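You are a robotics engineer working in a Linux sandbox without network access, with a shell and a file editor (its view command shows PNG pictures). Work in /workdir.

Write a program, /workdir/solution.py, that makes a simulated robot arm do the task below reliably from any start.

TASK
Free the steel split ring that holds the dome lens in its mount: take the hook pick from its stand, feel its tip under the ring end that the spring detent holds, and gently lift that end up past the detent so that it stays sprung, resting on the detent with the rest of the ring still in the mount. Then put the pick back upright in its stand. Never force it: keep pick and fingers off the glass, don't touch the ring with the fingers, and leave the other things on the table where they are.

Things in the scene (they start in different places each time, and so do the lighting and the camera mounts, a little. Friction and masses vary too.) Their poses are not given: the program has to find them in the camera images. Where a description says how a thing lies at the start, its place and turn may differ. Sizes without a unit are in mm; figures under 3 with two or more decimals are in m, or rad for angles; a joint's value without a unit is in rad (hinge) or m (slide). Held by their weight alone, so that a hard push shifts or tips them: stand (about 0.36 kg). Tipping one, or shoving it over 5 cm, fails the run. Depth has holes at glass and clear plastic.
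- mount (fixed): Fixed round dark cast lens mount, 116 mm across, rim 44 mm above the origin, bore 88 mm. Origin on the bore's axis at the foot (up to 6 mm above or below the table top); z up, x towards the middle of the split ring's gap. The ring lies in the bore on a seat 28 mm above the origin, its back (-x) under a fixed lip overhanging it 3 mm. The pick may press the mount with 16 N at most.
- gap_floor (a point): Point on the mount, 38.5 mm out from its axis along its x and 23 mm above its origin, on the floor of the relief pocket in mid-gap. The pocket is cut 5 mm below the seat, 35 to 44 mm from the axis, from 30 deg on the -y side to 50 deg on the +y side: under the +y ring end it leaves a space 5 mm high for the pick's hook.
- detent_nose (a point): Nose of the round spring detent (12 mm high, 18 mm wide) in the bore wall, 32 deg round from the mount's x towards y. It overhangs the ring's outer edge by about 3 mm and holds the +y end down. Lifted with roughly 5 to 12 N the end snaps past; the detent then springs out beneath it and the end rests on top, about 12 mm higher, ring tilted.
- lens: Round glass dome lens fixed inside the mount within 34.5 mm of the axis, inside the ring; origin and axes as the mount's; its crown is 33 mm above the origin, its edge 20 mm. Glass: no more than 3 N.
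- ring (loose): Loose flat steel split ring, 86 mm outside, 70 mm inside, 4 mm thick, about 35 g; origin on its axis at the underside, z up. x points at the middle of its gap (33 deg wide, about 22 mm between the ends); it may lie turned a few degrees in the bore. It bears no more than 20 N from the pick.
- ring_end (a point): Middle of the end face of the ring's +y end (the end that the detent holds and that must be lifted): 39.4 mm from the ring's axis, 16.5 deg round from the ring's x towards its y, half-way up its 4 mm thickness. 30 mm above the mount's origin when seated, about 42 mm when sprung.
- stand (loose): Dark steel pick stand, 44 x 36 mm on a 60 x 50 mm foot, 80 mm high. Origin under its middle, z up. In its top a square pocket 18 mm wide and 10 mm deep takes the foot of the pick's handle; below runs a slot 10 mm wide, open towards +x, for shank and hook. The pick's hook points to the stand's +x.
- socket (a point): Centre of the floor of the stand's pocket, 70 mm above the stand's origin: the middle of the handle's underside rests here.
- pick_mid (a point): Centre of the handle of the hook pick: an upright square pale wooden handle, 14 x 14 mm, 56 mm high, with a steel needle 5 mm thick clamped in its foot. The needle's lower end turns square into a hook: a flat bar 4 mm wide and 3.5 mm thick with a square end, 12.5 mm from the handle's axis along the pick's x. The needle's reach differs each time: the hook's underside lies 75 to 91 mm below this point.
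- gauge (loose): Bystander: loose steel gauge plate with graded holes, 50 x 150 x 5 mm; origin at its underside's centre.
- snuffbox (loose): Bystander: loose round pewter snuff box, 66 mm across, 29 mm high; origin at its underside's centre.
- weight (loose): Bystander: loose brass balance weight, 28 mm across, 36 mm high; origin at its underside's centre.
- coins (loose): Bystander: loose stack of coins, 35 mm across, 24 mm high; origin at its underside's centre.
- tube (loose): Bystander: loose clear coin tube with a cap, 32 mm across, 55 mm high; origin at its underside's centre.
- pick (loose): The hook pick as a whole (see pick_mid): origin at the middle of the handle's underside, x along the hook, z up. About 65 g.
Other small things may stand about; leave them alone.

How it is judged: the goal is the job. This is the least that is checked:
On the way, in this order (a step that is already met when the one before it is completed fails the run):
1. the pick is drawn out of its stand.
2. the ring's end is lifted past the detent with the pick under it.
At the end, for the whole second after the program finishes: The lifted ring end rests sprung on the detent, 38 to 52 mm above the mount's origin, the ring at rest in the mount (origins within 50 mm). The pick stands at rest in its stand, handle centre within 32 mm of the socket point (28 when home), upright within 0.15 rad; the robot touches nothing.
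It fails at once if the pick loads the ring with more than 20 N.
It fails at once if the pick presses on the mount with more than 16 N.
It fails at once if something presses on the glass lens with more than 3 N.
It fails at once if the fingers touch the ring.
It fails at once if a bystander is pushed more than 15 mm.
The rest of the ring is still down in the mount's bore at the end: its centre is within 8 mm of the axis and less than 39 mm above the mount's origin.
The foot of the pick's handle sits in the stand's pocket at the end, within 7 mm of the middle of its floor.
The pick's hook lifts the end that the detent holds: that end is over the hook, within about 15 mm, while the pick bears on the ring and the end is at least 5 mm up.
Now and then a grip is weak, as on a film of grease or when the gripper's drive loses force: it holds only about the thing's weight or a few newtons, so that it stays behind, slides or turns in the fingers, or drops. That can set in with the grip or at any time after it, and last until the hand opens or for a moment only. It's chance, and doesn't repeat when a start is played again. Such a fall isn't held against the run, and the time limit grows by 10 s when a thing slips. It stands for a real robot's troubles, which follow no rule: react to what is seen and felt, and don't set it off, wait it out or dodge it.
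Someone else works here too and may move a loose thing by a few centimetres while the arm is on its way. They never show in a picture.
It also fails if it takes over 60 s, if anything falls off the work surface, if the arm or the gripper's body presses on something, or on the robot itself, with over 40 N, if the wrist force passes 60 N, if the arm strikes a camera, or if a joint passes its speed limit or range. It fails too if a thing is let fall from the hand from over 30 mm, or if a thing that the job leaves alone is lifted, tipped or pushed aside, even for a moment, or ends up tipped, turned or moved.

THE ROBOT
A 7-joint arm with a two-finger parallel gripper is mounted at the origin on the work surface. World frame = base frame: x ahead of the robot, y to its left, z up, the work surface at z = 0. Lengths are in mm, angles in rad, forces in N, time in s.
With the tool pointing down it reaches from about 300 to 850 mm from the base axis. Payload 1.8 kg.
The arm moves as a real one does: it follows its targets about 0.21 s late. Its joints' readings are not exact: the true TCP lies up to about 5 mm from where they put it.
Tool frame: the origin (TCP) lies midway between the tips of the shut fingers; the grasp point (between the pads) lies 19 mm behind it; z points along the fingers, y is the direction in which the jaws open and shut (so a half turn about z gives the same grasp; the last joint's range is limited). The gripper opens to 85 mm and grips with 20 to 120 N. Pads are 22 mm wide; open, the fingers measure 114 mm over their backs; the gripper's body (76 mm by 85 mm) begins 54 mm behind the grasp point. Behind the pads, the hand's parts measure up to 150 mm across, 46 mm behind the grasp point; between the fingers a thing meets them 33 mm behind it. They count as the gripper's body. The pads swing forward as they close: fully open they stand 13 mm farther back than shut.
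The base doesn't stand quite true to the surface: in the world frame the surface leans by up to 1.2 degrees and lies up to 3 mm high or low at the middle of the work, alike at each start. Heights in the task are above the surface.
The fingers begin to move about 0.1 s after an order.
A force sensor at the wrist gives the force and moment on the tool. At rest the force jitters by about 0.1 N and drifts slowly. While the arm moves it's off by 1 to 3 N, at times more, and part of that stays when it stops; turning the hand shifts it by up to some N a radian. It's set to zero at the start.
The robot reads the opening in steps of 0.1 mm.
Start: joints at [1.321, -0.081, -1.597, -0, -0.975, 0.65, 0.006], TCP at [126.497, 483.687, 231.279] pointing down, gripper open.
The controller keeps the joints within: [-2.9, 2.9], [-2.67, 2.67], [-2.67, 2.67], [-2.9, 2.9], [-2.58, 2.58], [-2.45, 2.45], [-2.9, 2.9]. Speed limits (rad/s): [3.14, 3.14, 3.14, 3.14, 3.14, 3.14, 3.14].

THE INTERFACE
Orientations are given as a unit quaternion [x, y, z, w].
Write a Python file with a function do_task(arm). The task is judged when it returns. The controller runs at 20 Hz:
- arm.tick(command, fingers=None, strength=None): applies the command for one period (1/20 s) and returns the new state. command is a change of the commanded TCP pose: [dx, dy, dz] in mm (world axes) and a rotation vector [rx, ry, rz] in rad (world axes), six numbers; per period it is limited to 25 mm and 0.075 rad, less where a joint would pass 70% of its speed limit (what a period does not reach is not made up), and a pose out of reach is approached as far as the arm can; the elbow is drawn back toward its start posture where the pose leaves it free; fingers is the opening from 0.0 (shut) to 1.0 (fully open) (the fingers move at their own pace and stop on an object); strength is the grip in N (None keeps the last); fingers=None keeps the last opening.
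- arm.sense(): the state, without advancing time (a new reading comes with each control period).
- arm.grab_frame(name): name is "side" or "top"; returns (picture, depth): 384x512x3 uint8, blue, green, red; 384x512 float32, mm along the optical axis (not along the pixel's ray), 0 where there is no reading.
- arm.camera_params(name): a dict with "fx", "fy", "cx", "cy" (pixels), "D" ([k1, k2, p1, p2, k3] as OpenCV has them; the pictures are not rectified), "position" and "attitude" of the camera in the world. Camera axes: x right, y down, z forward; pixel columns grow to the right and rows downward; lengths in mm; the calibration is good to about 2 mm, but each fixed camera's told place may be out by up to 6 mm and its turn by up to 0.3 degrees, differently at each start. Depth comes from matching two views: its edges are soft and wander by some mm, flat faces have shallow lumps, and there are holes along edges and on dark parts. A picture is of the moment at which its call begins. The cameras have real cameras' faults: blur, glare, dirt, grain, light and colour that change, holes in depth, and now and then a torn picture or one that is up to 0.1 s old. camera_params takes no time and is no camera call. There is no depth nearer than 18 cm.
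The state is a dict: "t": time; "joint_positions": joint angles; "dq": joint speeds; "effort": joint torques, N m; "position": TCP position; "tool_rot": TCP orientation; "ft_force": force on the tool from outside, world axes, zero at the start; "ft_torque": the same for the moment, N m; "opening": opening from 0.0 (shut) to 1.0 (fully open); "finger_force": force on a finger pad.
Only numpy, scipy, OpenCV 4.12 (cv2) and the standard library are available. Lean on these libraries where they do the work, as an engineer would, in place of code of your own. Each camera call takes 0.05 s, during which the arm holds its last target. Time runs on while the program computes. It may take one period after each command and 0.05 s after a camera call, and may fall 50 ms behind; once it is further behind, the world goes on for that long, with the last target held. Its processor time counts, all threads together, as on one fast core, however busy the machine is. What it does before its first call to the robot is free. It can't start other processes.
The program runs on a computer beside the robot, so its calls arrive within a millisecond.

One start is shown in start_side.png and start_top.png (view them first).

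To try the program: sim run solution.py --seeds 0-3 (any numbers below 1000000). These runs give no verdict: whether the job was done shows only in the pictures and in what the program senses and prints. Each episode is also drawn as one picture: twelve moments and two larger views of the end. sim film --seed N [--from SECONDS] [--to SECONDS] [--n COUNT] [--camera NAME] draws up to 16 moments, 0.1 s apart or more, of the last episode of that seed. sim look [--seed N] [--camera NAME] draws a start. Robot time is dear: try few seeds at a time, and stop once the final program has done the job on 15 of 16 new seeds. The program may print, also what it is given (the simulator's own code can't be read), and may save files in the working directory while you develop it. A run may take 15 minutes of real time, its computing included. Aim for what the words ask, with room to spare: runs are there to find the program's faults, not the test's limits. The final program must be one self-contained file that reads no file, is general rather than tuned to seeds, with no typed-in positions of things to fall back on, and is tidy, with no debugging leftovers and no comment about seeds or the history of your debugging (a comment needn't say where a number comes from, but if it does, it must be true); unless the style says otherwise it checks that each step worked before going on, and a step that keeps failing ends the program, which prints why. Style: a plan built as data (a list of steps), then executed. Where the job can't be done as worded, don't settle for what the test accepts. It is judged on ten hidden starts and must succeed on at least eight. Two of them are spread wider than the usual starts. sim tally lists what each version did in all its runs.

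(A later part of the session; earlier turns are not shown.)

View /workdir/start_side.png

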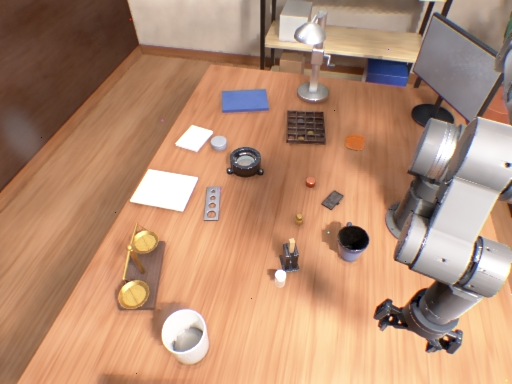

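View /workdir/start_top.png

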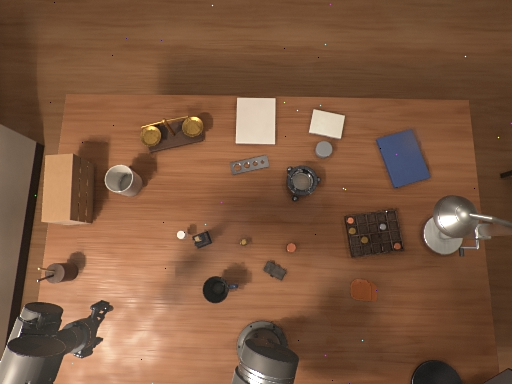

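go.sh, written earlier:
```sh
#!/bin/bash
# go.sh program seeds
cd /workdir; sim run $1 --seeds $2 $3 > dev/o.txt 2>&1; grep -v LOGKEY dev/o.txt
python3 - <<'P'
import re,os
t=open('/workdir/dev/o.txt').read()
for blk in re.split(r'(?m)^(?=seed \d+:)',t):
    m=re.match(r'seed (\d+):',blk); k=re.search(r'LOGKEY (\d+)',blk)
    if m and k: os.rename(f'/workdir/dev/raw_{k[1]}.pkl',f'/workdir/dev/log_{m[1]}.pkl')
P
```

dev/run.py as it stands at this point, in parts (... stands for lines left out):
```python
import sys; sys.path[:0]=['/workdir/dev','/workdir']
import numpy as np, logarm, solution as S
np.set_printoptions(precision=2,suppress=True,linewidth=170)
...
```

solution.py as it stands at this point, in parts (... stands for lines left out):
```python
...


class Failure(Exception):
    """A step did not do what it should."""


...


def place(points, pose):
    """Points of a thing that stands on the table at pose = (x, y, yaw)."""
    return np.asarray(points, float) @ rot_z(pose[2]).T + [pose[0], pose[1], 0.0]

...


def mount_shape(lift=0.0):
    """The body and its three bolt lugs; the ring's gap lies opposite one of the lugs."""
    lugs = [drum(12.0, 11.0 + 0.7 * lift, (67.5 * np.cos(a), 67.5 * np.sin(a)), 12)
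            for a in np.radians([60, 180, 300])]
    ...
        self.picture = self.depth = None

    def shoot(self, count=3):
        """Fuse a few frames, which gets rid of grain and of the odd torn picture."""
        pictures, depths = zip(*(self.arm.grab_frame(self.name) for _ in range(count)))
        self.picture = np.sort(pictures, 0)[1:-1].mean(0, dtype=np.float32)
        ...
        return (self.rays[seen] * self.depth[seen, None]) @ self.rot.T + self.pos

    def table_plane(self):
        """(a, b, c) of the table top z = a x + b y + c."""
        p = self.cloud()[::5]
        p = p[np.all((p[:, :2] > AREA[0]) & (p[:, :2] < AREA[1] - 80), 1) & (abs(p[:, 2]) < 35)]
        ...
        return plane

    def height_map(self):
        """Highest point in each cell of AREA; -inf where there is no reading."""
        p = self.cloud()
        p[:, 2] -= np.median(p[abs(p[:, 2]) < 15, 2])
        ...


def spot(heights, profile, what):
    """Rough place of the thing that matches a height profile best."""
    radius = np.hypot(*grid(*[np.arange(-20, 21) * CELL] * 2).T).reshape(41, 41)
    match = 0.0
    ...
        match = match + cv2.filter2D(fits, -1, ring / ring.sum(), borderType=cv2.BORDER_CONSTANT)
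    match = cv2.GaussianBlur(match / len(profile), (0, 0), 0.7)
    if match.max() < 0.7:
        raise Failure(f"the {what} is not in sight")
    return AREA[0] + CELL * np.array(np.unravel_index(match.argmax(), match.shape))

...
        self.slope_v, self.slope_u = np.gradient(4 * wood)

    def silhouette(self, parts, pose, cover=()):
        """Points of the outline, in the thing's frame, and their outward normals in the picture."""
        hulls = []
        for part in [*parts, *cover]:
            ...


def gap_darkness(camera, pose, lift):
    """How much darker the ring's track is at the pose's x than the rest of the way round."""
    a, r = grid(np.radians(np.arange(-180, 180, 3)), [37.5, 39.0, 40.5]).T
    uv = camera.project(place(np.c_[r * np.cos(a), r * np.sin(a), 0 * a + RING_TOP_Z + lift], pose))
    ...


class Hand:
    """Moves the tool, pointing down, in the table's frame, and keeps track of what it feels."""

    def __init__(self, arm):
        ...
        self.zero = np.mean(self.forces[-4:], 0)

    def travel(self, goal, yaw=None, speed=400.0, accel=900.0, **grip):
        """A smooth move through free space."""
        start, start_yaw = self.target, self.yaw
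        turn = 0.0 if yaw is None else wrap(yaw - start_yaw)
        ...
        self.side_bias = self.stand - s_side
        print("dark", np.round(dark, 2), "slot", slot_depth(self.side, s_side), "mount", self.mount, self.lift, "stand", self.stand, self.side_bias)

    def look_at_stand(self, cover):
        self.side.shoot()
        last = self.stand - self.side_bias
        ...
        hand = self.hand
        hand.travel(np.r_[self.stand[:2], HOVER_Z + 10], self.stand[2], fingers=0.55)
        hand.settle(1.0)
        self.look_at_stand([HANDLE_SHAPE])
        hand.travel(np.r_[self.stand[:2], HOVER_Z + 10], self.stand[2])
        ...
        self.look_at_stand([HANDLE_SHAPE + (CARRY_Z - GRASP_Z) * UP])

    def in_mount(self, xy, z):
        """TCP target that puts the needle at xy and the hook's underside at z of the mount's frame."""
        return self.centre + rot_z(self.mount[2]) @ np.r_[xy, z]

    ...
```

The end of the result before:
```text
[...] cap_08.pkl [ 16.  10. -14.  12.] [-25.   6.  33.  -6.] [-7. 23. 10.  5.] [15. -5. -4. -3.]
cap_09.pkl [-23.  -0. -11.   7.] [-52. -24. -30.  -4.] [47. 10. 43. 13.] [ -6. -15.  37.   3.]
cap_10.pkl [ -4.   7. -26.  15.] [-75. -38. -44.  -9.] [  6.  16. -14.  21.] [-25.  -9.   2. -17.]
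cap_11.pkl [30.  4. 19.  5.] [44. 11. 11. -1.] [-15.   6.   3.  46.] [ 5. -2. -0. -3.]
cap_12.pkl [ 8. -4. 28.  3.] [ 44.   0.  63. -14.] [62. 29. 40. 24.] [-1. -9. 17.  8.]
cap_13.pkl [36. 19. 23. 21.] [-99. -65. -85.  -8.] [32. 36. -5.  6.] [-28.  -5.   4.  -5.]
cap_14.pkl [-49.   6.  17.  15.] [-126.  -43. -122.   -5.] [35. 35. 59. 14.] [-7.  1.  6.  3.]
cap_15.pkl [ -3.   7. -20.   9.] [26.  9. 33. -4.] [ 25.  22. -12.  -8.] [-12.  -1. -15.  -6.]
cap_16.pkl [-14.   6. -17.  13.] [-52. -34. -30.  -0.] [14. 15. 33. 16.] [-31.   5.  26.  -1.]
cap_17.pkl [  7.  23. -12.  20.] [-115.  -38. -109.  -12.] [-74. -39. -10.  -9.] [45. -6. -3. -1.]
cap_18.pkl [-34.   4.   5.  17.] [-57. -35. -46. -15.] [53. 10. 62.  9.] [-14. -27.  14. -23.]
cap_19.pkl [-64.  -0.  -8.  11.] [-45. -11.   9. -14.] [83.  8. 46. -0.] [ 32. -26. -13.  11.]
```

```bash
cd /workdir; cp solution.py dev/sol_v1.py; cat > solution.py <<'E'
"""Spring the split ring of a lens mount with a hook pick, then put the pick back in its stand.

The cameras place the mount and the stand to a few millimetres. The pick then feels for the
mount's rim and bore, which gives the precision needed to get its hook under the ring's end.
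PLAN, at the bottom, lists the steps and what to do when one of them fails.
Lengths are in mm, angles in rad, forces in N; poses are in the table's frame (z = 0 on its top).
"""
from collections import Counter, namedtuple

import cv2
import numpy as np
from scipy import ndimage
from scipy.spatial.transform import Rotation

UP = np.array([0.0, 0.0, 1.0])

# The things.
RIM_Z, BORE_R, MOUNT_R, FLOOR_Z = 44.0, 44.0, 58.0, 23.0
RING_TOP_Z, RING_R, RING_RISE = 32.0, 39.0, 12.0
STAND_TOP_Z, SOCKET_Z, POCKET_DEPTH = 80.0, 70.0, 10.0
HANDLE_W, HANDLE_TOP_Z, NEEDLE_R = 14.0, 126.0, 2.5


class Failure(Exception):
    """A step did not do what it should."""


class Slip(Failure):
    """The grip has gone weak, or the pick has moved in the fingers."""


class Dropped(Failure):
    """The pick is no longer between the fingers."""


# ---------------------------------------------------------------------------------- geometry
def rot_z(angle):
    c, s = np.cos(angle), np.sin(angle)
    return np.array([[c, -s, 0.0], [s, c, 0.0], [0.0, 0.0, 1.0]])


def heading(angle):
    return np.array([np.cos(angle), np.sin(angle)])


def wrap(angle):
    return (angle + np.pi) % (2 * np.pi) - np.pi


def grid(*axes):
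    return np.stack(np.meshgrid(*axes, indexing="ij"), -1).reshape(-1, len(axes))


def place(points, pose):
    """Points of a thing that stands on the table at pose = (x, y, yaw)."""
    return np.asarray(points, float) @ rot_z(pose[2]).T + [pose[0], pose[1], 0.0]


def box(lx, ly, z0, z1):
    return grid([-lx / 2, lx / 2], [-ly / 2, ly / 2], [z0, z1])


def drum(radius, height, centre=(0.0, 0.0), sides=32):
    a, z = grid(np.arange(sides) * 2 * np.pi / sides, [0.0, height]).T
    return np.c_[centre + radius * heading(a).T, z]


def mount_shape(lift=0.0):
    """The body and its three bolt lugs; the ring's gap lies opposite one of the lugs."""
    lugs = [drum(12.0, 11.0 + 0.7 * lift, 67.5 * heading(a), 12) for a in np.radians([60, 180, 300])]
    return [drum(MOUNT_R, RIM_Z + lift), *lugs]


def finger_shape(opening, tip_z):
    """The pads and the backs of the two fingers."""
    pad = grid([-9.5, 9.5], [0.0, 7.0], [1.0, 50.0])
    back = np.vstack([grid([-7.0, 7.0], [1.0, 7.0], [3.5]), grid([-7.0, 7.0], [1.0, 13.8], [13.0, 50.0])])
    return [(part + [0.0, opening / 2, tip_z]) * [1, side, 1] for part in (pad, back) for side in (-1, 1)]


STAND_SHAPE = [box(44.0, 36.0, 0.0, STAND_TOP_Z), box(60.0, 50.0, 0.0, 4.0)]
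HANDLE_SHAPE = box(HANDLE_W, HANDLE_W, SOCKET_Z, HANDLE_TOP_Z)


# ------------------------------------------------------------------------------------ seeing
CELL = 4.0                                           # cell size of a height map
AREA = np.array([[220.0, -480.0], [860.0, 480.0]])   # the part of the table within the arm's reach

# Weights of blue, green and red that make a thing darker than its surroundings.
METAL, FINGERS, PALE = (-0.5, 0.0, 1.0), (-0.2, 0.0, 1.0), (-0.5, -0.5, 0.0)

# What a thing looks like in a height map: rings of (radius from, to, height from, to).
MOUNT_PROFILE = [(40, 56, 26, 60), (66, 78, -np.inf, 20), (0, 26, -np.inf, 40)]
STAND_PROFILE = [(0, 7, 92, 135), (11, 19, 52, 100), (38, 50, -np.inf, 20)]


class Camera:
    """A fixed camera and its latest picture."""

    def __init__(self, arm, name):
        p = arm.camera_params(name)
        self.arm, self.name = arm, name
        self.matrix = np.array([[p["fx"], 0, p["cx"]], [0, p["fy"], p["cy"]], [0, 0, 1.0]])
        self.distortion = np.asarray(p["D"], float)
        self.pos = np.array(p["position"], float)
        self.rot = Rotation.from_quat(p["attitude"]).as_matrix()
        pixels = grid(np.arange(384.0), np.arange(512.0))[:, None, ::-1].copy()
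        xy = cv2.undistortPoints(pixels, self.matrix, self.distortion).reshape(384, 512, 2)
        self.rays = np.dstack([xy, np.ones((384, 512))])
        self.picture = self.depth = None

    def shoot(self, count=3):
        """Fuse a few frames, which gets rid of grain and of the odd torn picture."""
        pictures, depths = zip(*(self.arm.grab_frame(self.name) for _ in range(count)))
        pictures = np.array(pictures)
        self.picture = (pictures.sum(0, np.float32) - pictures.min(0) - pictures.max(0)) / (count - 2)
        seen = np.count_nonzero(depths, 0)
        self.depth = np.where(2 * seen > count, np.sum(depths, 0) / np.maximum(seen, 1), 0.0)

    def project(self, points):
        """Pixels (u, v) of an array of points; far quicker than cv2.projectPoints on large arrays."""
        c = (np.asarray(points, float) - self.pos) @ self.rot
        x, y = c[..., 0] / c[..., 2], c[..., 1] / c[..., 2]
        k1, k2, p1, p2, k3 = self.distortion
        r = x * x + y * y
        f = 1 + r * (k1 + r * (k2 + r * k3))
        xy = np.stack([x * f + 2 * p1 * x * y + p2 * (r + 2 * x * x),
                       y * f + p1 * (r + 2 * y * y) + 2 * p2 * x * y], -1)
        return xy * self.matrix.diagonal()[:2] + self.matrix[:2, 2]

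    def sample(self, image, points, shift=(0.0, 0.0), order=1):
        """Values of a one-channel image where the points appear, plus a shift in pixels."""
        at = np.moveaxis((self.project(points) + shift)[..., ::-1], -1, 0)
        return ndimage.map_coordinates(image, at, order=order, prefilter=False, mode="nearest")

    def cloud(self):
        seen = self.depth > 0
        return (self.rays[seen] * self.depth[seen, None]) @ self.rot.T + self.pos

    def table_plane(self):
        """(a, b, c) of the table top z = a x + b y + c."""
        p = self.cloud()[::5]
        p = p[np.all((p[:, :2] > AREA[0]) & (p[:, :2] < AREA[1] - 80), 1) & (abs(p[:, 2]) < 35)]
        a, keep = np.c_[p[:, :2], np.ones(len(p))], slice(None)
        for band in (12, 8, 5, 5):
            plane = np.linalg.lstsq(a[keep], p[keep, 2], rcond=None)[0]
            keep = abs(a @ plane - p[:, 2]) < band
        return plane

    def height_map(self):
        """Highest point in each cell of AREA; -inf where there is no reading."""
        p = self.cloud()
        p[:, 2] -= np.median(p[abs(p[:, 2]) < 15, 2])
        shape = ((AREA[1] - AREA[0]) / CELL).astype(int)
        cell = np.round((p[:, :2] - AREA[0]) / CELL).astype(int)
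        inside = np.all((cell >= 0) & (cell < shape), 1)
        heights = np.full(shape, -np.inf)
        np.maximum.at(heights, tuple(cell[inside].T), p[inside, 2])
        return np.where(np.isinf(heights), ndimage.maximum_filter(heights, 3), heights)


def plane_tilt(plane):
    return Rotation.align_vectors([[-plane[0], -plane[1], 1.0]], [UP])[0].as_matrix()


def spot(heights, profile, what):
    """Rough place of the thing that matches a height profile best."""
    radius = np.hypot(*grid(*[np.arange(-20, 21) * CELL] * 2).T).reshape(41, 41)
    match = 0.0
    for r0, r1, z0, z1 in profile:
        ring = ((radius >= r0) & (radius < r1)).astype(np.float32)
        fits = ((heights >= z0) & (heights < z1)).astype(np.float32)
        match = match + cv2.filter2D(fits, -1, ring / ring.sum(), borderType=cv2.BORDER_CONSTANT)
    match = cv2.GaussianBlur(match / len(profile), (0, 0), 0.7)
    if match.max() < 0.7:
        raise Failure(f"the {what} is not in sight")
    return AREA[0] + CELL * np.array(np.unravel_index(match.argmax(), match.shape))


class Outline:
    """Fits the silhouette of a thing, given as convex parts, to a camera's latest picture."""

    def __init__(self, camera, near, colour=METAL, below=np.inf, half=55):
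        self.camera, self.below = camera, below
        self.corner = np.maximum(camera.project(near).round().astype(int) - half, 0)
        u, v = self.corner
        patch = camera.picture[v:v + 2 * half, u:u + 2 * half] @ np.float32(colour)
        dark, ground = np.percentile(patch, [1, 60])
        patch = cv2.GaussianBlur(patch / (abs(ground) if colour == PALE else ground - dark), (0, 0), 0.5)
        patch = cv2.resize(patch, None, fx=4, fy=4, interpolation=cv2.INTER_CUBIC)
        self.slope_v, self.slope_u = np.gradient(4 * patch)

    def silhouette(self, parts, pose, cover):
        """Points of the outline, in the thing's frame, and their outward normals in the picture."""
        hulls = []
        for part in [*parts, *cover]:
            uv = self.camera.project(place(part, pose))
            order = cv2.convexHull(uv.astype(np.float32), returnPoints=False)[:, 0]
            side = np.roll(uv[order], -1, 0) - uv[order]
            length = np.hypot(*side.T) + 1e-9
            hulls.append((part[order], uv[order], side[:, ::-1] * [1, -1] / length[:, None], length))
        points, normals = [], []
        for k, (corners, _, normal, length) in enumerate(hulls[:len(parts)]):
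            ends = np.r_[0, np.cumsum(length)]
            along = np.arange(0.3, ends[-1], 0.7)
            p = np.stack([np.interp(along, ends, np.r_[c, c[0]]) for c in corners.T], 1)
            uv, free = self.camera.project(place(p, pose)), p[:, 2] < self.below
            for m, (_, other_uv, other_normal, _) in enumerate(hulls):
                if m != k:
                    outside = (uv @ other_normal.T - (other_uv * other_normal).sum(1)).max(1)
                    free &= outside > (0.3 if m < len(parts) else 1.2)
            points.append(p[free])
            normals.append(normal[np.searchsorted(ends, along) - 1][free])
        return np.vstack(points), np.vstack(normals)

    def best(self, parts, pose, offsets, cover=(), stride=1):
        """(contrast along the outline, up to 1; pose) of the best among pose + offsets."""
        p, normals = (a[::stride] for a in self.silhouette(parts, pose, cover))
        poses = pose + offsets
        c, s = np.cos(poses[:, 2:]), np.sin(poses[:, 2:])
        world = np.stack([p[:, 0] * c - p[:, 1] * s + poses[:, :1],
                          p[:, 0] * s + p[:, 1] * c + poses[:, 1:2], p[:, 2] + 0 * c], -1)
        at = np.moveaxis((self.camera.project(world) - self.corner)[..., ::-1] * 4 + 1.5, -1, 0)
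        slope = (ndimage.map_coordinates(self.slope_u, at, order=1) * normals[:, 0]
                 + ndimage.map_coordinates(self.slope_v, at, order=1) * normals[:, 1])
        scores = np.tanh(3 * slope).mean(1)
        return scores.max(), poses[scores.argmax()]

    def refine(self, parts, pose, cover=(), steps=(1.5, 0.7, 0.3)):
        for step in steps:
            a = np.arange(-2, 3) * step
            score, pose = self.best(parts, pose, grid(a, a, a / 35), cover)
        return score, pose

    def search(self, parts, xy, yaws, reach=15.0, cover=()):
        a = np.arange(-reach, reach + 1, 2.5)
        rough = [self.best(parts, np.r_[xy, yaw], grid(a, a, [0.0]), cover, 2) for yaw in yaws]
        return self.refine(parts, max(rough, key=lambda fit: fit[0])[1], cover)


def gap_darkness(camera, pose, lift):
    """How much darker the ring's track is at the pose's x than the rest of the way round."""
    a, r = grid(np.radians(np.arange(-180, 180, 3)), RING_R + np.array([-1.5, 0.0, 1.5])).T
    track = np.c_[(r * heading(a)).T, np.full(len(a), RING_TOP_Z + lift)]
    grey = camera.sample(camera.picture.mean(2), place(track, pose))
    return (np.median(grey) - np.median(grey[abs(a) < np.radians(11)])) / grey.std()


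def slot_depth(camera, pose, xs, zs):
    """How much deeper the stand reads along its +x middle line than to either side of it."""
    points = place(grid([-12.0, 0.0, 12.0], xs, zs)[:, [1, 0, 2]], pose)
    depth = camera.sample(camera.depth, points, order=0)
    behind = np.where(depth > 0, depth - (points - camera.pos) @ camera.rot[:, 2], 0.0)
    left, middle, right = np.median(behind.reshape(3, -1), 1)
    return middle - (left + right) / 2


def ring_raised(camera, pose, lift):
    """Brightness where a sprung ring would show less that where a seated one does: about -2 to 2."""
    a = np.radians(np.r_[np.arange(-120, -21, 3), np.arange(21, 80, 3)])
    seated = place(np.c_[RING_R * heading(a).T, np.full(len(a), RING_TOP_Z + lift)], pose)
    sprung = seated + np.outer(RING_RISE * (1 + np.cos(a)) / 2, UP)
    ray = camera.pos - seated
    at_rim = seated + ray * (RIM_Z - RING_TOP_Z) / ray[:, 2:]
    in_sight = np.hypot(*(at_rim[:, :2] - pose[:2]).T) < BORE_R - 6
    grey = camera.sample(camera.picture.mean(2), np.array([seated[in_sight], sprung[in_sight]]))
    return (grey[1] - grey[0]).mean() / grey.std()


def handle_height(camera, stand):
    """(contrast, height above its seat) of the pick's handle in the stand."""
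    outline = Outline(camera, [*stand[:2], 100.0], PALE, half=30)
    play = grid(np.arange(-2.0, 3.0), [0.0], [0.0])
    return max((outline.best([box(HANDLE_W, HANDLE_W, STAND_TOP_Z, HANDLE_TOP_Z + z)], stand, play)[0], z)
               for z in np.arange(-6.0, 19.0, 1.5))


def needle_offset(camera, foot, across):
    """How far along `across` the needle hangs from the point `foot`; 0 if it cannot be made out."""
    offsets = np.arange(-6.0, 6.1, 0.2)
    line = foot + offsets[:, None, None] * np.r_[across, 0.0] - np.arange(10.0, 42.0, 1.5)[:, None] * UP
    wood = camera.picture @ np.float32(METAL)
    left, middle, right = (camera.sample(wood, line, (du, 0.0), 3) for du in (-2.0, 0.0, 2.0))
    contrast = np.mean((left + right) / 2 - middle, 1) / max(np.median([left, right]), 1.0)
    k = contrast.argmax()
    return offsets[k] if contrast[k] > 0.06 and 0 < k < len(offsets) - 1 else 0.0


# ------------------------------------------------------------------------ moving and feeling
DT = 0.05
START_TCP = np.array([126.497, 483.687, 231.279])    # the controller's target at the start
DOWN = np.diag([1.0, -1.0, -1.0])
GRIP, OPEN = 110.0, 0.55
HANG = 75.0              # mean depth of the hook's underside below the TCP; it varies by 8 each way


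class Hand:
    """Moves the tool, pointing down, in the table's frame, and keeps track of what it feels."""

    def __init__(self, arm):
        self.arm = arm
        self.state = arm.sense()
        self.tilt, self.origin = np.eye(3), np.zeros(3)
        x = Rotation.from_quat(self.state["tool_rot"]).apply([1.0, 0.0, 0.0])
        self.target, self.yaw = START_TCP, np.arctan2(x[1], x[0])
        self.sent = (START_TCP, rot_z(self.yaw) @ DOWN)
        self.forces, self.zero = [np.zeros(3)], np.zeros(3)
        self.holding = False         # the pick should be between the fingers
        self.slipped = False         # this grip has been weak at some time
        self.needs_firm = False      # a weak grip interrupts the current step

    def set_table(self, tilt, origin):
        self.tilt, self.origin = tilt, origin
        self.target = (self.sent[0] - origin) @ tilt

    @property
    def time(self):
        return self.arm.sense()["t"]

    @property
    def pos(self):
        """Measured TCP position; with the pick, plus the sway that the hand's tilt gives the hook."""
        axis = Rotation.from_quat(self.state["tool_rot"]).apply(UP) @ self.tilt
        return (self.state["position"] - self.origin) @ self.tilt + self.holding * HANG * (axis + UP)

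    @property
    def force(self):
        return self.forces[-1] - self.zero

    @property
    def opening(self):
        return 85.0 * self.state["opening"]

    def tick(self, **grip):
        pos, rot = self.tilt @ self.target + self.origin, self.tilt @ rot_z(self.yaw) @ DOWN
        turn = Rotation.from_matrix(rot @ self.sent[1].T).as_rotvec()
        self.state = self.arm.tick(np.r_[pos - self.sent[0], turn], **grip)
        self.sent = (pos, rot)
        self.forces.append(self.state["ft_force"] @ self.tilt)
        if self.holding:
            if self.opening < HANDLE_W / 2:
                self.holding = False
                raise Dropped("the fingers have shut on nothing")
            self.slipped |= self.state["finger_force"] < GRIP / 2
            if self.slipped and self.needs_firm:
                raise Slip("the grip has gone weak")

    def wait(self, seconds, **grip):
        for _ in range(round(seconds / DT)):
            self.tick(**grip)

    def tare(self):
        self.wait(2 * DT)
        self.zero = np.mean(self.forces[-4:], 0)

    def grip(self):
        self.wait(0.5, fingers=0.0, strength=GRIP)
        if abs(self.opening - HANDLE_W) > 3.5:
            raise Failure(f"the fingers stopped {self.opening:.0f} mm apart, not on the handle")
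        self.holding, self.slipped = True, False

    def release(self):
        self.holding = False
        self.wait(0.4, fingers=OPEN)

    def travel(self, goal, yaw=None, speed=400.0, accel=900.0, **grip):
        """A smooth move through free space."""
        start, start_yaw = self.target, self.yaw
        turn = 0.0 if yaw is None else yaw - start_yaw
        length = np.linalg.norm(goal - start)
        duration = max(1.5 * length / speed, np.sqrt(6 * length / accel), 1.5 * abs(turn), DT)
        for u in np.linspace(0, 1, int(np.ceil(duration / DT)) + 1)[1:]:
            u = u * u * (3 - 2 * u)
            self.target, self.yaw = start + u * (goal - start), start_yaw + u * turn
            self.tick(**grip)
            if np.linalg.norm(self.force) > 14.0 + np.linalg.norm(self.zero):
                self.target = self.pos
                raise Failure("the hand met something on its way")

    def settle(self, within, timeout=1.5):
        for _ in range(round(timeout / DT)):
            if np.linalg.norm(self.pos - self.target) < within:
                return
            self.tick()

    def feel(self, goal, speed, limit, sideways=5.0, within=0.5, gentle_start=False):
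        """Move straight to the goal. On a contact, stop pushing and return where it was; else None.

        The joints stick when they reverse and come free one by one, which sways the hand;
        a gentle start creeps until the hand is under way, which keeps that sway small.
        """
        start, patience, pace = self.pos, round(1.0 / DT), 0.0
        way = (goal - self.target) / max(np.linalg.norm(goal - self.target), 1e-9)
        while patience:
            left = max((goal - self.target) @ way, 0.0)
            stuck = gentle_start and (self.pos - start) @ way < 1.5
            pace = min(7.0 if stuck else speed, pace + 12.0, max(8.0, np.sqrt(300.0 * left)))
            self.target = self.target + way * min(pace * DT, left)
            self.tick()
            against = -self.force @ way
            if against > limit or np.linalg.norm(self.force + against * way) > sideways:
                contact = self.pos
                self.target = self.target + way * ((contact - self.target) @ way - 1.0)
                return contact
            if left < 1e-6:
                patience -= 1
                if (goal - self.pos) @ way < within:
                    break
        return None


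# ----------------------------------------------------------------------------------- the job
# Heights of the TCP.
GRASP_Z, HOVER_Z, CARRY_Z = 90.0, 170.0, 195.0

# In the mount's frame: the hook's direction, places of the needle, heights of the hook's underside.
HOOK_TURN = np.radians(102.0)
IN_GAP, UNDER_END, CLEAR = np.array([39.5, -5.0]), np.array([37.8, 6.0]), np.array([30.0, -5.5])
PROBE_Z, SLIDE_Z, SPRUNG_Z = RIM_Z - 4.5, FLOOR_Z + 0.7, FLOOR_Z + 15.5

# Shifts to try, in the stand's frame, when the pick lands beside the slot or beside the pocket.
SLOT_SEARCH = [(0.0, 3.5), (0.0, -3.5), (4.0, 0.0)]
POCKET_SEARCH = [(-2.2, 0.0), (0.0, 1.8), (0.0, -1.8), (2.2, 0.0), (-4.4, 0.0)]


class Job:
    """The steps of the plan, and what they have found out so far."""

    def __init__(self, arm):
        self.hand = Hand(arm)
        self.side, self.top = Camera(arm, "side"), Camera(arm, "top")
        self.mount = self.stand = None   # poses as the side camera sees them
        self.lift = 0.0                  # height of the mount's origin
        self.bias = np.zeros(2)          # TCP target minus the place that the side camera sees
        self.calibrated = False          # the bias has been checked against the fingers
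        self.backdrop = None             # the side camera's picture of the table without the hand
        self.stand_contrast = self.handle_contrast = self.ring_seated = None
        self.proud = 0.0                 # how far the pick stands above its seat
        self.centre = None               # TCP position that puts the hook at the mount's origin
        self.felt = False                # the centre has been found by touch
        self.gap_shift = 0.0             # how far the ring's gap lies off the mount's x
        self.in_bore = False             # the hook may be below the rim

    # ---- looking
    def survey(self):
        cameras = (self.side, self.top)
        for camera in cameras:
            camera.shoot(5)
        if self.backdrop is None:
            planes = [camera.table_plane() for camera in cameras]
            table = np.mean(planes, 0)
            tilt, origin = plane_tilt(table), table[2] * UP
            self.hand.set_table(tilt, origin)
            for camera, plane in zip(cameras, planes):
                camera.pos, camera.rot = (camera.pos - origin) @ tilt, plane_tilt(plane).T @ camera.rot
        self.backdrop = self.side.picture @ np.float32(FINGERS)
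        heights = self.top.height_map()
        self.find_mount(spot(heights, MOUNT_PROFILE, "mount"))
        self.find_stand(spot(heights, STAND_PROFILE, "stand with the pick"))

    def find_mount(self, xy):
        side, top = Outline(self.side, [*xy, 30.0]), Outline(self.top, [*xy, 30.0])
        _, from_top = top.search(mount_shape(), xy, np.radians(np.arange(-60, 60, 6)))
        _, rough = side.search(mount_shape(), xy, [from_top[2]], 20.0)
        fits = [(*side.refine(mount_shape(z), rough, steps=(1.2, 0.4)), z) for z in np.arange(-6, 6.1, 1.5)]
        score, from_side, self.lift = max(fits, key=lambda fit: fit[0])
        _, from_top = top.refine(mount_shape(self.lift), from_top, steps=(0.7, 0.3))
        if score < 0.3 or abs(from_side[2] - from_top[2]) > 0.1:
            raise Failure("the cameras do not agree on the mount")
        third = max(grid([0.0], [0.0], np.radians([-120, 0, 120])),
                    key=lambda turn: gap_darkness(self.side, from_side + turn, self.lift)
                    + gap_darkness(self.top, from_top + turn, self.lift))
        self.mount = np.r_[from_side[:2], (from_side[2] + from_top[2]) / 2] + third
        self.ring_seated = ring_raised(self.side, self.mount, self.lift)

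    def find_stand(self, xy):
        side, top = Outline(self.side, [*xy, 40.0]), Outline(self.top, [*xy, 40.0])
        _, from_top = top.search(STAND_SHAPE, xy, np.radians(np.arange(0, 180, 10)), cover=[HANDLE_SHAPE])
        self.stand_contrast, from_side = side.search(STAND_SHAPE, xy, [from_top[2]], 20.0, [HANDLE_SHAPE])
        if self.stand_contrast < 0.35 or abs(from_side[2] - from_top[2]) > 0.15:
            raise Failure("the cameras do not agree on the stand")
        # The outline is the same after a half turn: keep the end that faces the side camera
        # unless the depth pictures clearly show the slot at the other one.
        half = np.array([0.0, 0.0, np.pi])
        near, far = (slot_depth(self.side, from_side + turn, [22.0], np.arange(20.0, 76.0, 5.0))
                     + slot_depth(self.top, from_top + turn, [14.0, 17.0, 20.0], [STAND_TOP_Z])
                     for turn in (0 * half, half))
        self.stand = from_side - (far > near + 20.0) * half
        self.bias = (from_top - from_side)[:2] / 2
        self.handle_contrast = handle_height(self.side, self.stand)[0]

    def look_at_stand(self):
        """Update the stand's pose; return how far it has moved."""
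        self.side.shoot()
        last, cover = self.stand, [HANDLE_SHAPE]
        outline = Outline(self.side, [*last[:2], 40.0])
        score, pose = outline.refine(STAND_SHAPE, last, cover)
        if score < 0.75 * self.stand_contrast or np.linalg.norm((pose - last)[:2]) > 3.0:
            wide = outline.search(STAND_SHAPE, last[:2], last[2] + np.radians([-24, -12, 0, 12, 24]), 65.0, cover)
            score, pose = max((score, pose), wide, key=lambda fit: fit[0])
        if score < 0.5 * self.stand_contrast:
            raise Failure("the stand cannot be made out")
        self.stand = pose
        return np.linalg.norm((pose - last) * [1, 1, 30])

    def look_at_pick(self):
        """Check, in the latest picture, that the pick is in the stand, and note how high."""
        contrast, height = handle_height(self.side, self.stand)
        if contrast < min(0.3 * self.handle_contrast, 0.2):
            raise Failure("the pick is not in its stand")
        self.proud = POCKET_DEPTH if height > POCKET_DEPTH / 2 else 0.0

    def clear_view(self, tcp):
        """Whether the side camera would see the fingers against a plain, light background."""
        behind = place(grid([0.0], np.arange(-40.0, 41.0, 8.0), tcp[2] + np.arange(-10.0, 31.0, 8.0)),
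                       [*tcp[:2], self.stand[2]])
        ground = self.side.sample(self.backdrop, behind + grid([-60.0, 0.0, 60.0], [0.0], [0.0])[:, None])
        return np.percentile(ground[1], 10) > 0.62 * np.percentile(ground, 70)

    def calibrate(self):
        """Compare where the side camera sees the open fingers with where the joints put them."""
        hand = self.hand
        tcp = hand.pos
        outline = Outline(self.side, tcp, FINGERS, below=tcp[2] + 30.0, half=45)
        parts, pose = finger_shape(hand.opening, tcp[2]), np.r_[tcp[:2] - self.bias, hand.yaw]
        for a in (np.arange(-12.0, 12.1, 1.5), np.arange(-0.9, 1.0, 0.3)):
            score, pose = outline.best(parts, pose, grid(a, a, [0.0]))
        if score > 0.4:
            # Along the line of sight a wrong height looks the same, so trust that part by half.
            sight = (tcp - self.side.pos)[:2] / np.linalg.norm((tcp - self.side.pos)[:2])
            change = tcp[:2] - pose[:2] - self.bias
            self.bias = self.bias + change - 0.5 * (change @ sight) * sight
        self.calibrated = True

    # ---- at the stand
    def at_stand(self, z, shift=(0.0, 0.0)):
        return np.r_[self.stand[:2] + self.bias + rot_z(self.stand[2])[:2, :2] @ shift, z]

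    def rise(self, z):
        if self.hand.target[2] < z:
            self.hand.travel(np.r_[self.hand.target[:2], z], speed=200.0, accel=600.0)

    def hover(self, z):
        """Come to rest above the stand, following it if it has been moved."""
        for _ in range(4):
            self.hand.travel(self.at_stand(z), self.stand[2])
            self.hand.settle(2.0)
            if self.look_at_stand() < 5.0:
                return
        raise Failure("the stand does not stay put")

    def reach_stand(self):
        hand = self.hand
        if not self.calibrated:
            spots = [self.at_stand(HOVER_Z) + [dx, 0.0, 0.0] for dx in (0.0, -70.0, 70.0, -140.0)]
            hand.travel(next(filter(self.clear_view, spots), spots[0]), self.stand[2], fingers=OPEN)
            hand.settle(1.5)
            moved = self.look_at_stand()
            self.calibrate()
            if moved < 5.0 and np.linalg.norm(hand.target - spots[0]) < 1.0:
                return
        self.hover(HOVER_Z)
        self.look_at_pick()

    def grip_pick(self):
        """Come up to the grasp from just below, so that the joints need not reverse to draw the pick."""
        hand = self.hand
        grasp = self.at_stand(GRASP_Z + self.proud)
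        hand.travel(np.r_[grasp[:2], hand.target[2]], self.stand[2])
        hand.tare()
        if hand.feel(grasp - 4.0 * UP, 90.0, 5.0, within=1.5) is not None:
            raise Failure("a finger met the pick or the stand")
        hand.target = grasp + UP
        hand.wait(0.3)
        if self.look_at_stand() > 5.0:
            raise Failure("the stand has been moved")
        hand.settle(0.8, 0.8)
        hand.grip()

    def draw_pick(self):
        hand = self.hand
        gripped_at, pick = hand.target, self.stand[:2]
        hand.travel(np.r_[gripped_at[:2], CARRY_Z], speed=150.0, accel=450.0)
        hand.settle(3.0)
        tcp = hand.pos
        self.side.shoot()
        # The jaws have centred the pick on the TCP; see where that has put the needle.
        across = heading(hand.yaw + np.pi / 2)
        foot = np.r_[pick + (tcp - gripped_at)[:2], tcp[2] - (GRASP_Z - SOCKET_Z)]
        self.bias = gripped_at[:2] - (pick + needle_offset(self.side, foot, across) * across)

    def seat_pick(self):
        hand = self.hand
        if np.linalg.norm(hand.target[:2] - self.at_stand(0.0)[:2]) > 8.0 or hand.target[2] > 150.0:
            self.rise(CARRY_Z)
            self.hover(CARRY_Z)
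        shift, slot, pocket = (0.0, 0.0), list(SLOT_SEARCH), list(POCKET_SEARCH)
        while True:
            hand.travel(self.at_stand(hand.target[2], shift), self.stand[2])
            hand.settle(1.0, 0.8)
            hand.tare()
            contact = None
            if hand.target[2] > GRASP_Z + 25.0:
                contact = hand.feel(self.at_stand(GRASP_Z + 15.0, shift), 50.0, 3.0, within=8.0, gentle_start=True)
            if contact is None:
                contact = hand.feel(self.at_stand(GRASP_Z - 4.0, shift), 14.0, 2.0)
            high = 0.0 if contact is None else contact[2] - GRASP_Z
            on_hook = high > 40.0
            if high < POCKET_DEPTH / 2 or (not on_hook and (hand.slipped or not pocket)):
                return
            if on_hook and not slot:
                raise Failure("the hook does not find the stand's slot")
            shift = np.add(shift if not on_hook and len(slot) < len(SLOT_SEARCH) else 0.0, 0.0) * 0 + (slot if on_hook else pocket).pop(0)
            hand.target = np.r_[hand.target[:2], contact[2] + 8.0]
            hand.settle(5.0)
            hand.target = hand.target - 3.0 * UP

    def let_go(self):
        self.hand.release()

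    def look_again(self):
        self.look_at_stand()
        self.look_at_pick()

    def stand_clear(self):
        self.hand.release()
        self.rise(HOVER_Z)

    def check_pick(self):
        self.rise(HOVER_Z)
        self.hand.settle(5.0)
        self.look_again()
        if self.proud:
            raise Failure("the pick stands on the edge of its pocket")

    # ---- at the mount
    def in_mount(self, xy, z):
        """TCP target that puts the needle at xy and the hook's underside at z of the mount's frame."""
        return self.centre + rot_z(self.mount[2]) @ np.r_[xy, z]

    def hook(self, tcp):
        """The inverse of in_mount."""
        return (tcp - self.centre) @ rot_z(self.mount[2])

    def in_gap(self, xy, z):
        return self.in_mount(rot_z(self.gap_shift / RING_R)[:2, :2] @ xy, z)

    def carry_to(self, goal):
        hand = self.hand
        if np.linalg.norm(goal[:2] - hand.target[:2]) > 110.0 or hand.target[2] > goal[2] + 30.0:
            hand.travel(np.r_[goal[:2], max(hand.target[2], goal[2])], self.mount[2] + HOOK_TURN)
        hand.travel(goal, self.mount[2] + HOOK_TURN, speed=120.0, accel=500.0)
        hand.settle(1.5)
        hand.tare()

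    def feel_rim(self):
        """Touch the rim with the hook laid across it, which gives the hook's height."""
        if self.felt:
            return
        self.centre = np.r_[self.mount[:2] + self.bias, self.lift + HANG]
        rim = -56.0 * heading(HOOK_TURN)
        self.carry_to(self.in_mount(rim, RIM_Z + 15.0))
        contact = self.hand.feel(self.in_mount(rim, RIM_Z - 16.0), 9.0, 1.1)
        if contact is None:
            raise Slip("the hook did not come to bear on the rim")
        self.centre[2] = contact[2] - RIM_Z

    def feel_bore(self):
        """Touch the bore's wall in two places, well above the lens, which gives its axis."""
        if self.felt:
            return
        hand, back, contacts = self.hand, -heading(HOOK_TURN), []
        hand.target = self.in_mount(56.0 * back, RIM_Z + 7.0)
        hand.settle(6.0)
        hand.travel(self.in_mount(32.0 * back, RIM_Z + 4.0), accel=700.0)
        self.in_bore = True
        for way in (back, IN_GAP / np.linalg.norm(IN_GAP)):
            hand.travel(self.in_mount(33.0 * way, PROBE_Z), speed=100.0, accel=500.0)
            hand.settle(2.0)
            hand.tare()
            contact = hand.feel(self.in_mount(49.0 * way, PROBE_Z), 11.0, 1.0)
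            if contact is None:
                raise Slip("the needle did not come to bear on the bore's wall")
            contacts.append(contact[:2])
        a, b = contacts
        half = np.linalg.norm(b - a) / 2
        inward = np.array([a[1] - b[1], b[0] - a[0]]) / (2 * half)
        axis = (a + b) / 2 + inward * np.sqrt(max((BORE_R - NEEDLE_R) ** 2 - half ** 2, 0.0))
        if np.linalg.norm(axis - self.centre[:2]) > 10.0:
            raise Failure("the bore is not where it was seen")
        self.centre[:2], self.felt = axis, True

    def enter_gap(self):
        """Lower the hook between the ring's ends; if it lands on one, try a little to either side."""
        hand = self.hand
        if not self.in_bore:
            self.carry_to(self.in_gap(IN_GAP - [2.0, 0.0], RIM_Z + 6.0))
            self.in_bore = True
            if hand.feel(self.in_gap(IN_GAP, PROBE_Z), 10.0, 1.5, within=3.0) is not None:
                raise Failure("the hook landed on the rim")
        for self.gap_shift in self.gap_shift + np.array([0.0, -3.0, 3.0]):
            hand.travel(self.in_gap(IN_GAP, PROBE_Z - 1.0))
            hand.settle(2.2, 1.0)
            contact = hand.feel(self.in_gap(IN_GAP, SLIDE_Z), 8.0, 1.5, within=0.4)
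            if contact is None:
                return
            z = self.hook(contact)[2]
            if z < FLOOR_Z + 2.5:
                self.centre[2] += z - FLOOR_Z
                hand.target = self.in_gap(IN_GAP, SLIDE_Z)
                return
            hand.target = np.r_[hand.target[:2], contact[2] + 7.0]
            hand.settle(5.0)
        raise Failure("the hook does not go into the ring's gap")

    def slide_under(self):
        contact = self.hand.feel(self.in_gap(UNDER_END, SLIDE_Z), 9.0, 3.0, sideways=10.0, within=1.0)
        if contact is not None and self.hook(contact)[1] < UNDER_END[1] + self.gap_shift - 3.5:
            raise Failure("the hook does not slide under the ring's end")

    def lift_end(self):
        hand = self.hand
        first = len(hand.forces)
        if hand.feel(np.r_[hand.target[:2], self.centre[2] + SPRUNG_Z], 6.0, 14.0, sideways=8.0) is not None:
            raise Failure("the ring's end does not give way")
        load = np.convolve(hand.zero[2] - np.array(hand.forces[first:])[:, 2], np.ones(3) / 3, "valid")
        if load.max() < 0.9:
            raise Failure("the hook did not catch the ring's end")
        if load[-1] > max(1.2, 0.7 * load.max()):
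            raise Slip("the ring's end did not snap past the detent")

    def withdraw(self):
        """Take the hook out level, so that the end settles on the detent, then inwards and up."""
        hand = self.hand
        hand.feel(self.in_gap(IN_GAP - [1.0, 0.5], SPRUNG_Z), 12.0, 4.0, within=1.5)
        hand.feel(self.in_gap(CLEAR, SPRUNG_Z + 2.0), 25.0, 3.0, within=3.0)
        if hand.feel(self.in_gap(CLEAR, RIM_Z + 12.0), 40.0, 3.0, within=8.0) is not None:
            raise Failure("the hook is caught in the mount")
        self.in_bore = False
        self.rise(CARRY_Z)

    def check_ring(self):
        self.side.shoot()
        if ring_raised(self.side, self.mount, self.lift) < self.ring_seated + 0.9:
            raise Failure("the ring's end has not stayed up")

    def back_out(self):
        """Get the hook out of the mount from wherever a step has stopped."""
        hand = self.hand
        if self.in_bore:
            x, y, z = self.hook(hand.pos)
            if self.felt and x > CLEAR[0] + 3.0 and y > IN_GAP[1] + self.gap_shift + 1.5:
                if SLIDE_Z + 1.5 < z < SPRUNG_Z - 2.0 or -hand.force[2] > 1.0:
                    z = SLIDE_Z
                    hand.feel(self.in_mount([x, y], z), 8.0, 1.5, sideways=10.0)
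                hand.feel(self.in_gap(IN_GAP, z), 10.0, 4.0, sideways=10.0, within=1.0)
                x, y, _ = self.hook(hand.target)
            inside = np.array([x, y]) * min(1.0, RING_R / np.hypot(x, y))
            hand.target = self.in_mount(inside, z)
            hand.feel(self.in_mount(inside, RIM_Z + 12.0), 30.0, 6.0, 8.0, 8.0, gentle_start=z < PROBE_Z - 4.0)
            self.in_bore = False
            self.rise(CARRY_Z)

    def start_afresh(self):
        self.felt, self.gap_shift = False, 0.0


# ---------------------------------------------------------------------------------- the plan
# A remedy is the steps to insert after a failure and the step of the plan at which to go on.
Remedy = namedtuple("Remedy", "actions resume")
Step = namedtuple("Step", "action remedy firm", defaults=(False,))

LOOK_AGAIN = Remedy([], Job.survey)
REACH_AGAIN = Remedy([Job.stand_clear], Job.reach_stand)
FEEL_AGAIN = Remedy([Job.back_out, Job.start_afresh], Job.feel_rim)
REGRIP = Remedy([Job.back_out, Job.seat_pick, Job.let_go, Job.look_again], Job.grip_pick)
RESEAT = Remedy([Job.grip_pick, Job.draw_pick], Job.seat_pick)

# `firm` marks the steps that cannot be done with a weak grip.
PLAN = [
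    Step(Job.survey, LOOK_AGAIN),
    Step(Job.reach_stand, REACH_AGAIN),
    Step(Job.grip_pick, REACH_AGAIN),
    Step(Job.draw_pick, REGRIP, firm=True),
    Step(Job.feel_rim, FEEL_AGAIN, firm=True),
    Step(Job.feel_bore, FEEL_AGAIN, firm=True),
    Step(Job.enter_gap, FEEL_AGAIN, firm=True),
    Step(Job.slide_under, FEEL_AGAIN, firm=True),
    Step(Job.lift_end, FEEL_AGAIN, firm=True),
    Step(Job.withdraw, Remedy([Job.back_out], Job.check_ring)),
    Step(Job.check_ring, FEEL_AGAIN),
    Step(Job.seat_pick, Remedy([], Job.seat_pick)),
    Step(Job.let_go, Remedy([], Job.let_go)),
    Step(Job.check_pick, RESEAT),
]
TRIES = 3


def do_task(arm):
    job, failures = Job(arm), Counter()
    queue = list(PLAN)
    while queue:
        step = queue.pop(0)
        name = step.action.__name__
        print(f"{job.hand.time:5.1f} s  {name}")
        job.hand.needs_firm = step.firm
        try:
            step.action(job)
        except Failure as failure:
            print(f"{job.hand.time:5.1f} s  {name} failed: {failure}")
            failures[name] += 1
            if failures[name] >= TRIES:
                print(f"Giving up: {name} keeps failing: {failure}")
                return
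            remedy = {Slip: REGRIP, Dropped: REACH_AGAIN}.get(type(failure), step.remedy)
            resume = [s.action for s in PLAN].index(remedy.resume)
            queue = [Step(action, remedy) for action in remedy.actions] + PLAN[resume:]
    print("Done: the ring's end rests on the detent and the pick is back in its stand.")
E
python3 - <<'E'
s=open('/workdir/solution.py').read()
s=s.replace("""        shift, slot, pocket = (0.0, 0.0), list(SLOT_SEARCH), list(POCKET_SEARCH)
""","""        slot, pocket = list(SLOT_SEARCH), list(POCKET_SEARCH)
        shift = in_slot = np.zeros(2)
""")
s=s.replace("""            shift = np.add(shift if not on_hook and len(slot) < len(SLOT_SEARCH) else 0.0, 0.0) * 0 + (slot if on_hook else pocket).pop(0)
""","""            if on_hook:
                shift = in_slot = np.array(slot.pop(0))
            else:
                shift = in_slot + pocket.pop(0)
""")
open('/workdir/solution.py','w').write(s)
E
cat > dev/run.py <<'E'
import sys; sys.path[:0]=['/workdir/dev','/workdir']
import numpy as np, logarm, solution as S, builtins
np.set_printoptions(precision=1,suppress=True,linewidth=170)
J=[]; OUT=[]
_i=S.Job.__init__
def init(s,a): _i(s,a); J.append(s)
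S.Job.__init__=init
def pr(x):
    if 'fail' in x or 'Giv' in x or 'Done' in x: OUT.append('\n !! '+x+'\n')
    else: OUT.append(x.strip().replace(' s  ',':'))
S.print=pr
def spy(obj,name,fmt):
    f=getattr(obj,name)
    def g(*a,**k):
        r=f(*a,**k); OUT.append('<'+fmt(a,r)+'>'); return r
    setattr(obj,name,g)
spy(S,'needle_offset',lambda a,r:'needle %.1f'%r)
spy(S,'ring_raised',lambda a,r:'ring %.2f'%r)
spy(S,'handle_height',lambda a,r:'handle %.2f %.0f'%r)
spy(S.Job,'look_at_stand',lambda a,r:'moved %.1f'%r)
spy(S.Job,'calibrate',lambda a,r:'bias %s'%a[0].bias)
def ff(a,r):
    if r is None: return '-'
    j=J[0]
    return 'hit %s'%(j.hook(r) if j.centre is not None and np.linalg.norm(j.hook(r)[:2])<70 else r-j.at_stand(90))
spy(S.Hand,'feel',ff)
def do_task(arm0):
    arm=logarm.Log(arm0)
    try:
        S.do_task(arm); j=J[0]; OUT.append('END %.1f'%j.hand.time); j.top.shoot(); j.side.shoot()
    finally:
        j=J[0]; print(' '.join(OUT).replace('<-> ',''))
        ffs=np.array([(r[2]['t'],r[2]['finger_force'],r[2]['opening']*85) for r in arm.rows]); w=(ffs[:,1]<55)&(ffs[:,2]<15)&(np.r_[0,ffs[:-1,1]]>=55)
        if w.any(): print('WEAK at',ffs[w])
        arm.save(job={k:v for k,v in vars(j).items() if isinstance(v,(np.ndarray,float,tuple)) and k!='backdrop'},tilt=j.hand.tilt,origin=j.hand.origin,cam={c.name:(c.pos,c.rot) for c in (j.side,j.top)})
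E
dev/go.sh dev/run.py 1-4
```

```text
seed 1: ran (34.83 s, 0.33 s of it while the program computed)
  peaks (forces smoothed over 0.04 s; joint_speed as a share of its limit): {'wrist_N': 8.48, 'joint_speed': 0.34}
  printed:
    0.0:survey <ring -1.04> <handle 0.65 -3> 0.8:reach_stand <moved 0.0> <bias [ 2.6 -2.4]> 3.5:grip_pick <moved 1.1> 6.6:draw_pick <needle 1.6> 8.1:feel_rim <hit [ 11.9 -55.   49.9]> 11.8:feel_bore <hit [  8.5 -40.8  39.1]> <hit [40.4 -5.3 39.2]> 16.7:enter_gap 18.9:slide_under 20.2:lift_end 22.8:withdraw 25.9:check_ring <ring 1.50> 26.0:seat_pick <moved 0.7> <hit [ 0.2 -0.2  1.1]> 31.6:let_go 31.9:check_pick <moved 0.3> <handle 0.65 -2> 
     !! Done: the ring's end rests on the detent and the pick is back in its stand.
     END 33.1
seed 2: ran (36.73 s, 0.33 s of it while the program computed)
  peaks (forces smoothed over 0.04 s; joint_speed as a share of its limit): {'wrist_N': 8.77, 'joint_speed': 0.3}
  printed:
    0.0:survey <ring -1.73> <handle 0.73 -2> 0.7:reach_stand <moved 0.0> <bias [-5.1 -4. ]> 3.2:grip_pick <moved 0.7> 6.2:draw_pick <needle 0.6> 7.7:feel_rim <hit [ 12.1 -55.1  44.5]> 12.3:feel_bore <hit [  8.9 -45.4  38.8]> <hit [41.7 -5.1 39.2]> 17.7:enter_gap 20.3:slide_under 21.7:lift_end 24.4:withdraw 27.3:check_ring <ring 0.93> 27.5:seat_pick <moved 0.6> <hit [0.2 0.  1.1]> 33.4:let_go 33.8:check_pick <moved 0.0> <handle 0.73 -2> 
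     !! Done: the ring's end rests on the detent and the pick is back in its stand.
     END 35.0
seed 3: ran (54.87 s, 0.32 s of it while the program computed)
  peaks (forces smoothed over 0.04 s; joint_speed as a share of its limit): {'wrist_N': 10.78, 'joint_speed': 0.34}
  printed:
    0.0:survey <ring -1.79> <handle 0.90 -2> 0.8:reach_stand <moved 0.5> <bias [ 2.1 -0.2]> <moved 0.4> <handle 0.89 -2> 5.1:grip_pick <moved 0.7> 8.0:draw_pick <needle 2.8> 9.5:feel_rim <hit [ 11.7 -54.7  38.1]> 14.6:feel_bore <hit [  8.3 -40.   38.8]> <hit [41.5 -5.4 39.4]> 19.3:enter_gap 21.8:slide_under <hit [38.1  1.7 23.3]> 
     !!  22.9 s  slide_under failed: the hook does not slide under the ring's end
     22.9:back_out <hit [38.1  2.1 23.3]> 25.6:start_afresh 25.6:feel_rim <hit [ 11.9 -55.2  38.2]> 30.1:feel_bore <hit [  7.2 -34.6  39.3]> <hit [41.8 -5.6 39.3]> 34.4:enter_gap 37.0:slide_under <hit [38.8  1.4 23.3]> 
     !!  38.0 s  slide_under failed: the hook does not slide under the ring's end
     38.0:back_out <hit [38.7  1.8 23.3]> 40.8:start_afresh 40.8:feel_rim <hit [ 12.  -55.1  38.1]> 45.3:feel_bore <hit [  7.  -34.3  39.4]> <hit [41.8 -5.7 39.3]> 49.7:enter_gap 52.2:slide_under <hit [38.8  1.2 23.4]> 
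     !!  53.2 s  slide_under failed: the hook does not slide under the ring's end
     
     !! Giving up: slide_under keeps failing: the hook does not slide under the ring's end
     END 53.2
seed 4: ran (37.33 s, 0.28 s of it while the program computed)
  peaks (forces smoothed over 0.04 s; joint_speed as a share of its limit): {'wrist_N': 8.28, 'joint_speed': 0.29}
  printed:
    0.0:survey <ring -1.65> <handle 0.87 -2> 0.7:reach_stand <moved 0.4> <bias [1.6 1.3]> 3.4:grip_pick <moved 1.0> 6.5:draw_pick <needle -1.4> 8.0:feel_rim <hit [ 11.8 -55.1  38.9]> 12.9:feel_bore <hit [ 10.4 -44.5  39.5]> <hit [42.2 -5.6 39.2]> 18.3:enter_gap 21.1:slide_under 22.5:lift_end 25.1:withdraw 28.2:check_ring <ring 0.97> 28.3:seat_pick <moved 0.9> <hit [ 0.  -0.   1.4]> 34.1:let_go 34.5:check_pick <moved 1.0> <handle 0.88 -2> 
     !! Done: the ring's end rests on the detent and the pick is back in its stand.
     END 35.7
seed 1 drawn, picture: /workdir/pics/film_38_1.png
seed 2 drawn, picture: /workdir/pics/film_38_2.png
seed 3 drawn, picture: /workdir/pics/film_38_3.png
seed 4 drawn, picture: /workdir/pics/film_38_4.png
4 run
```

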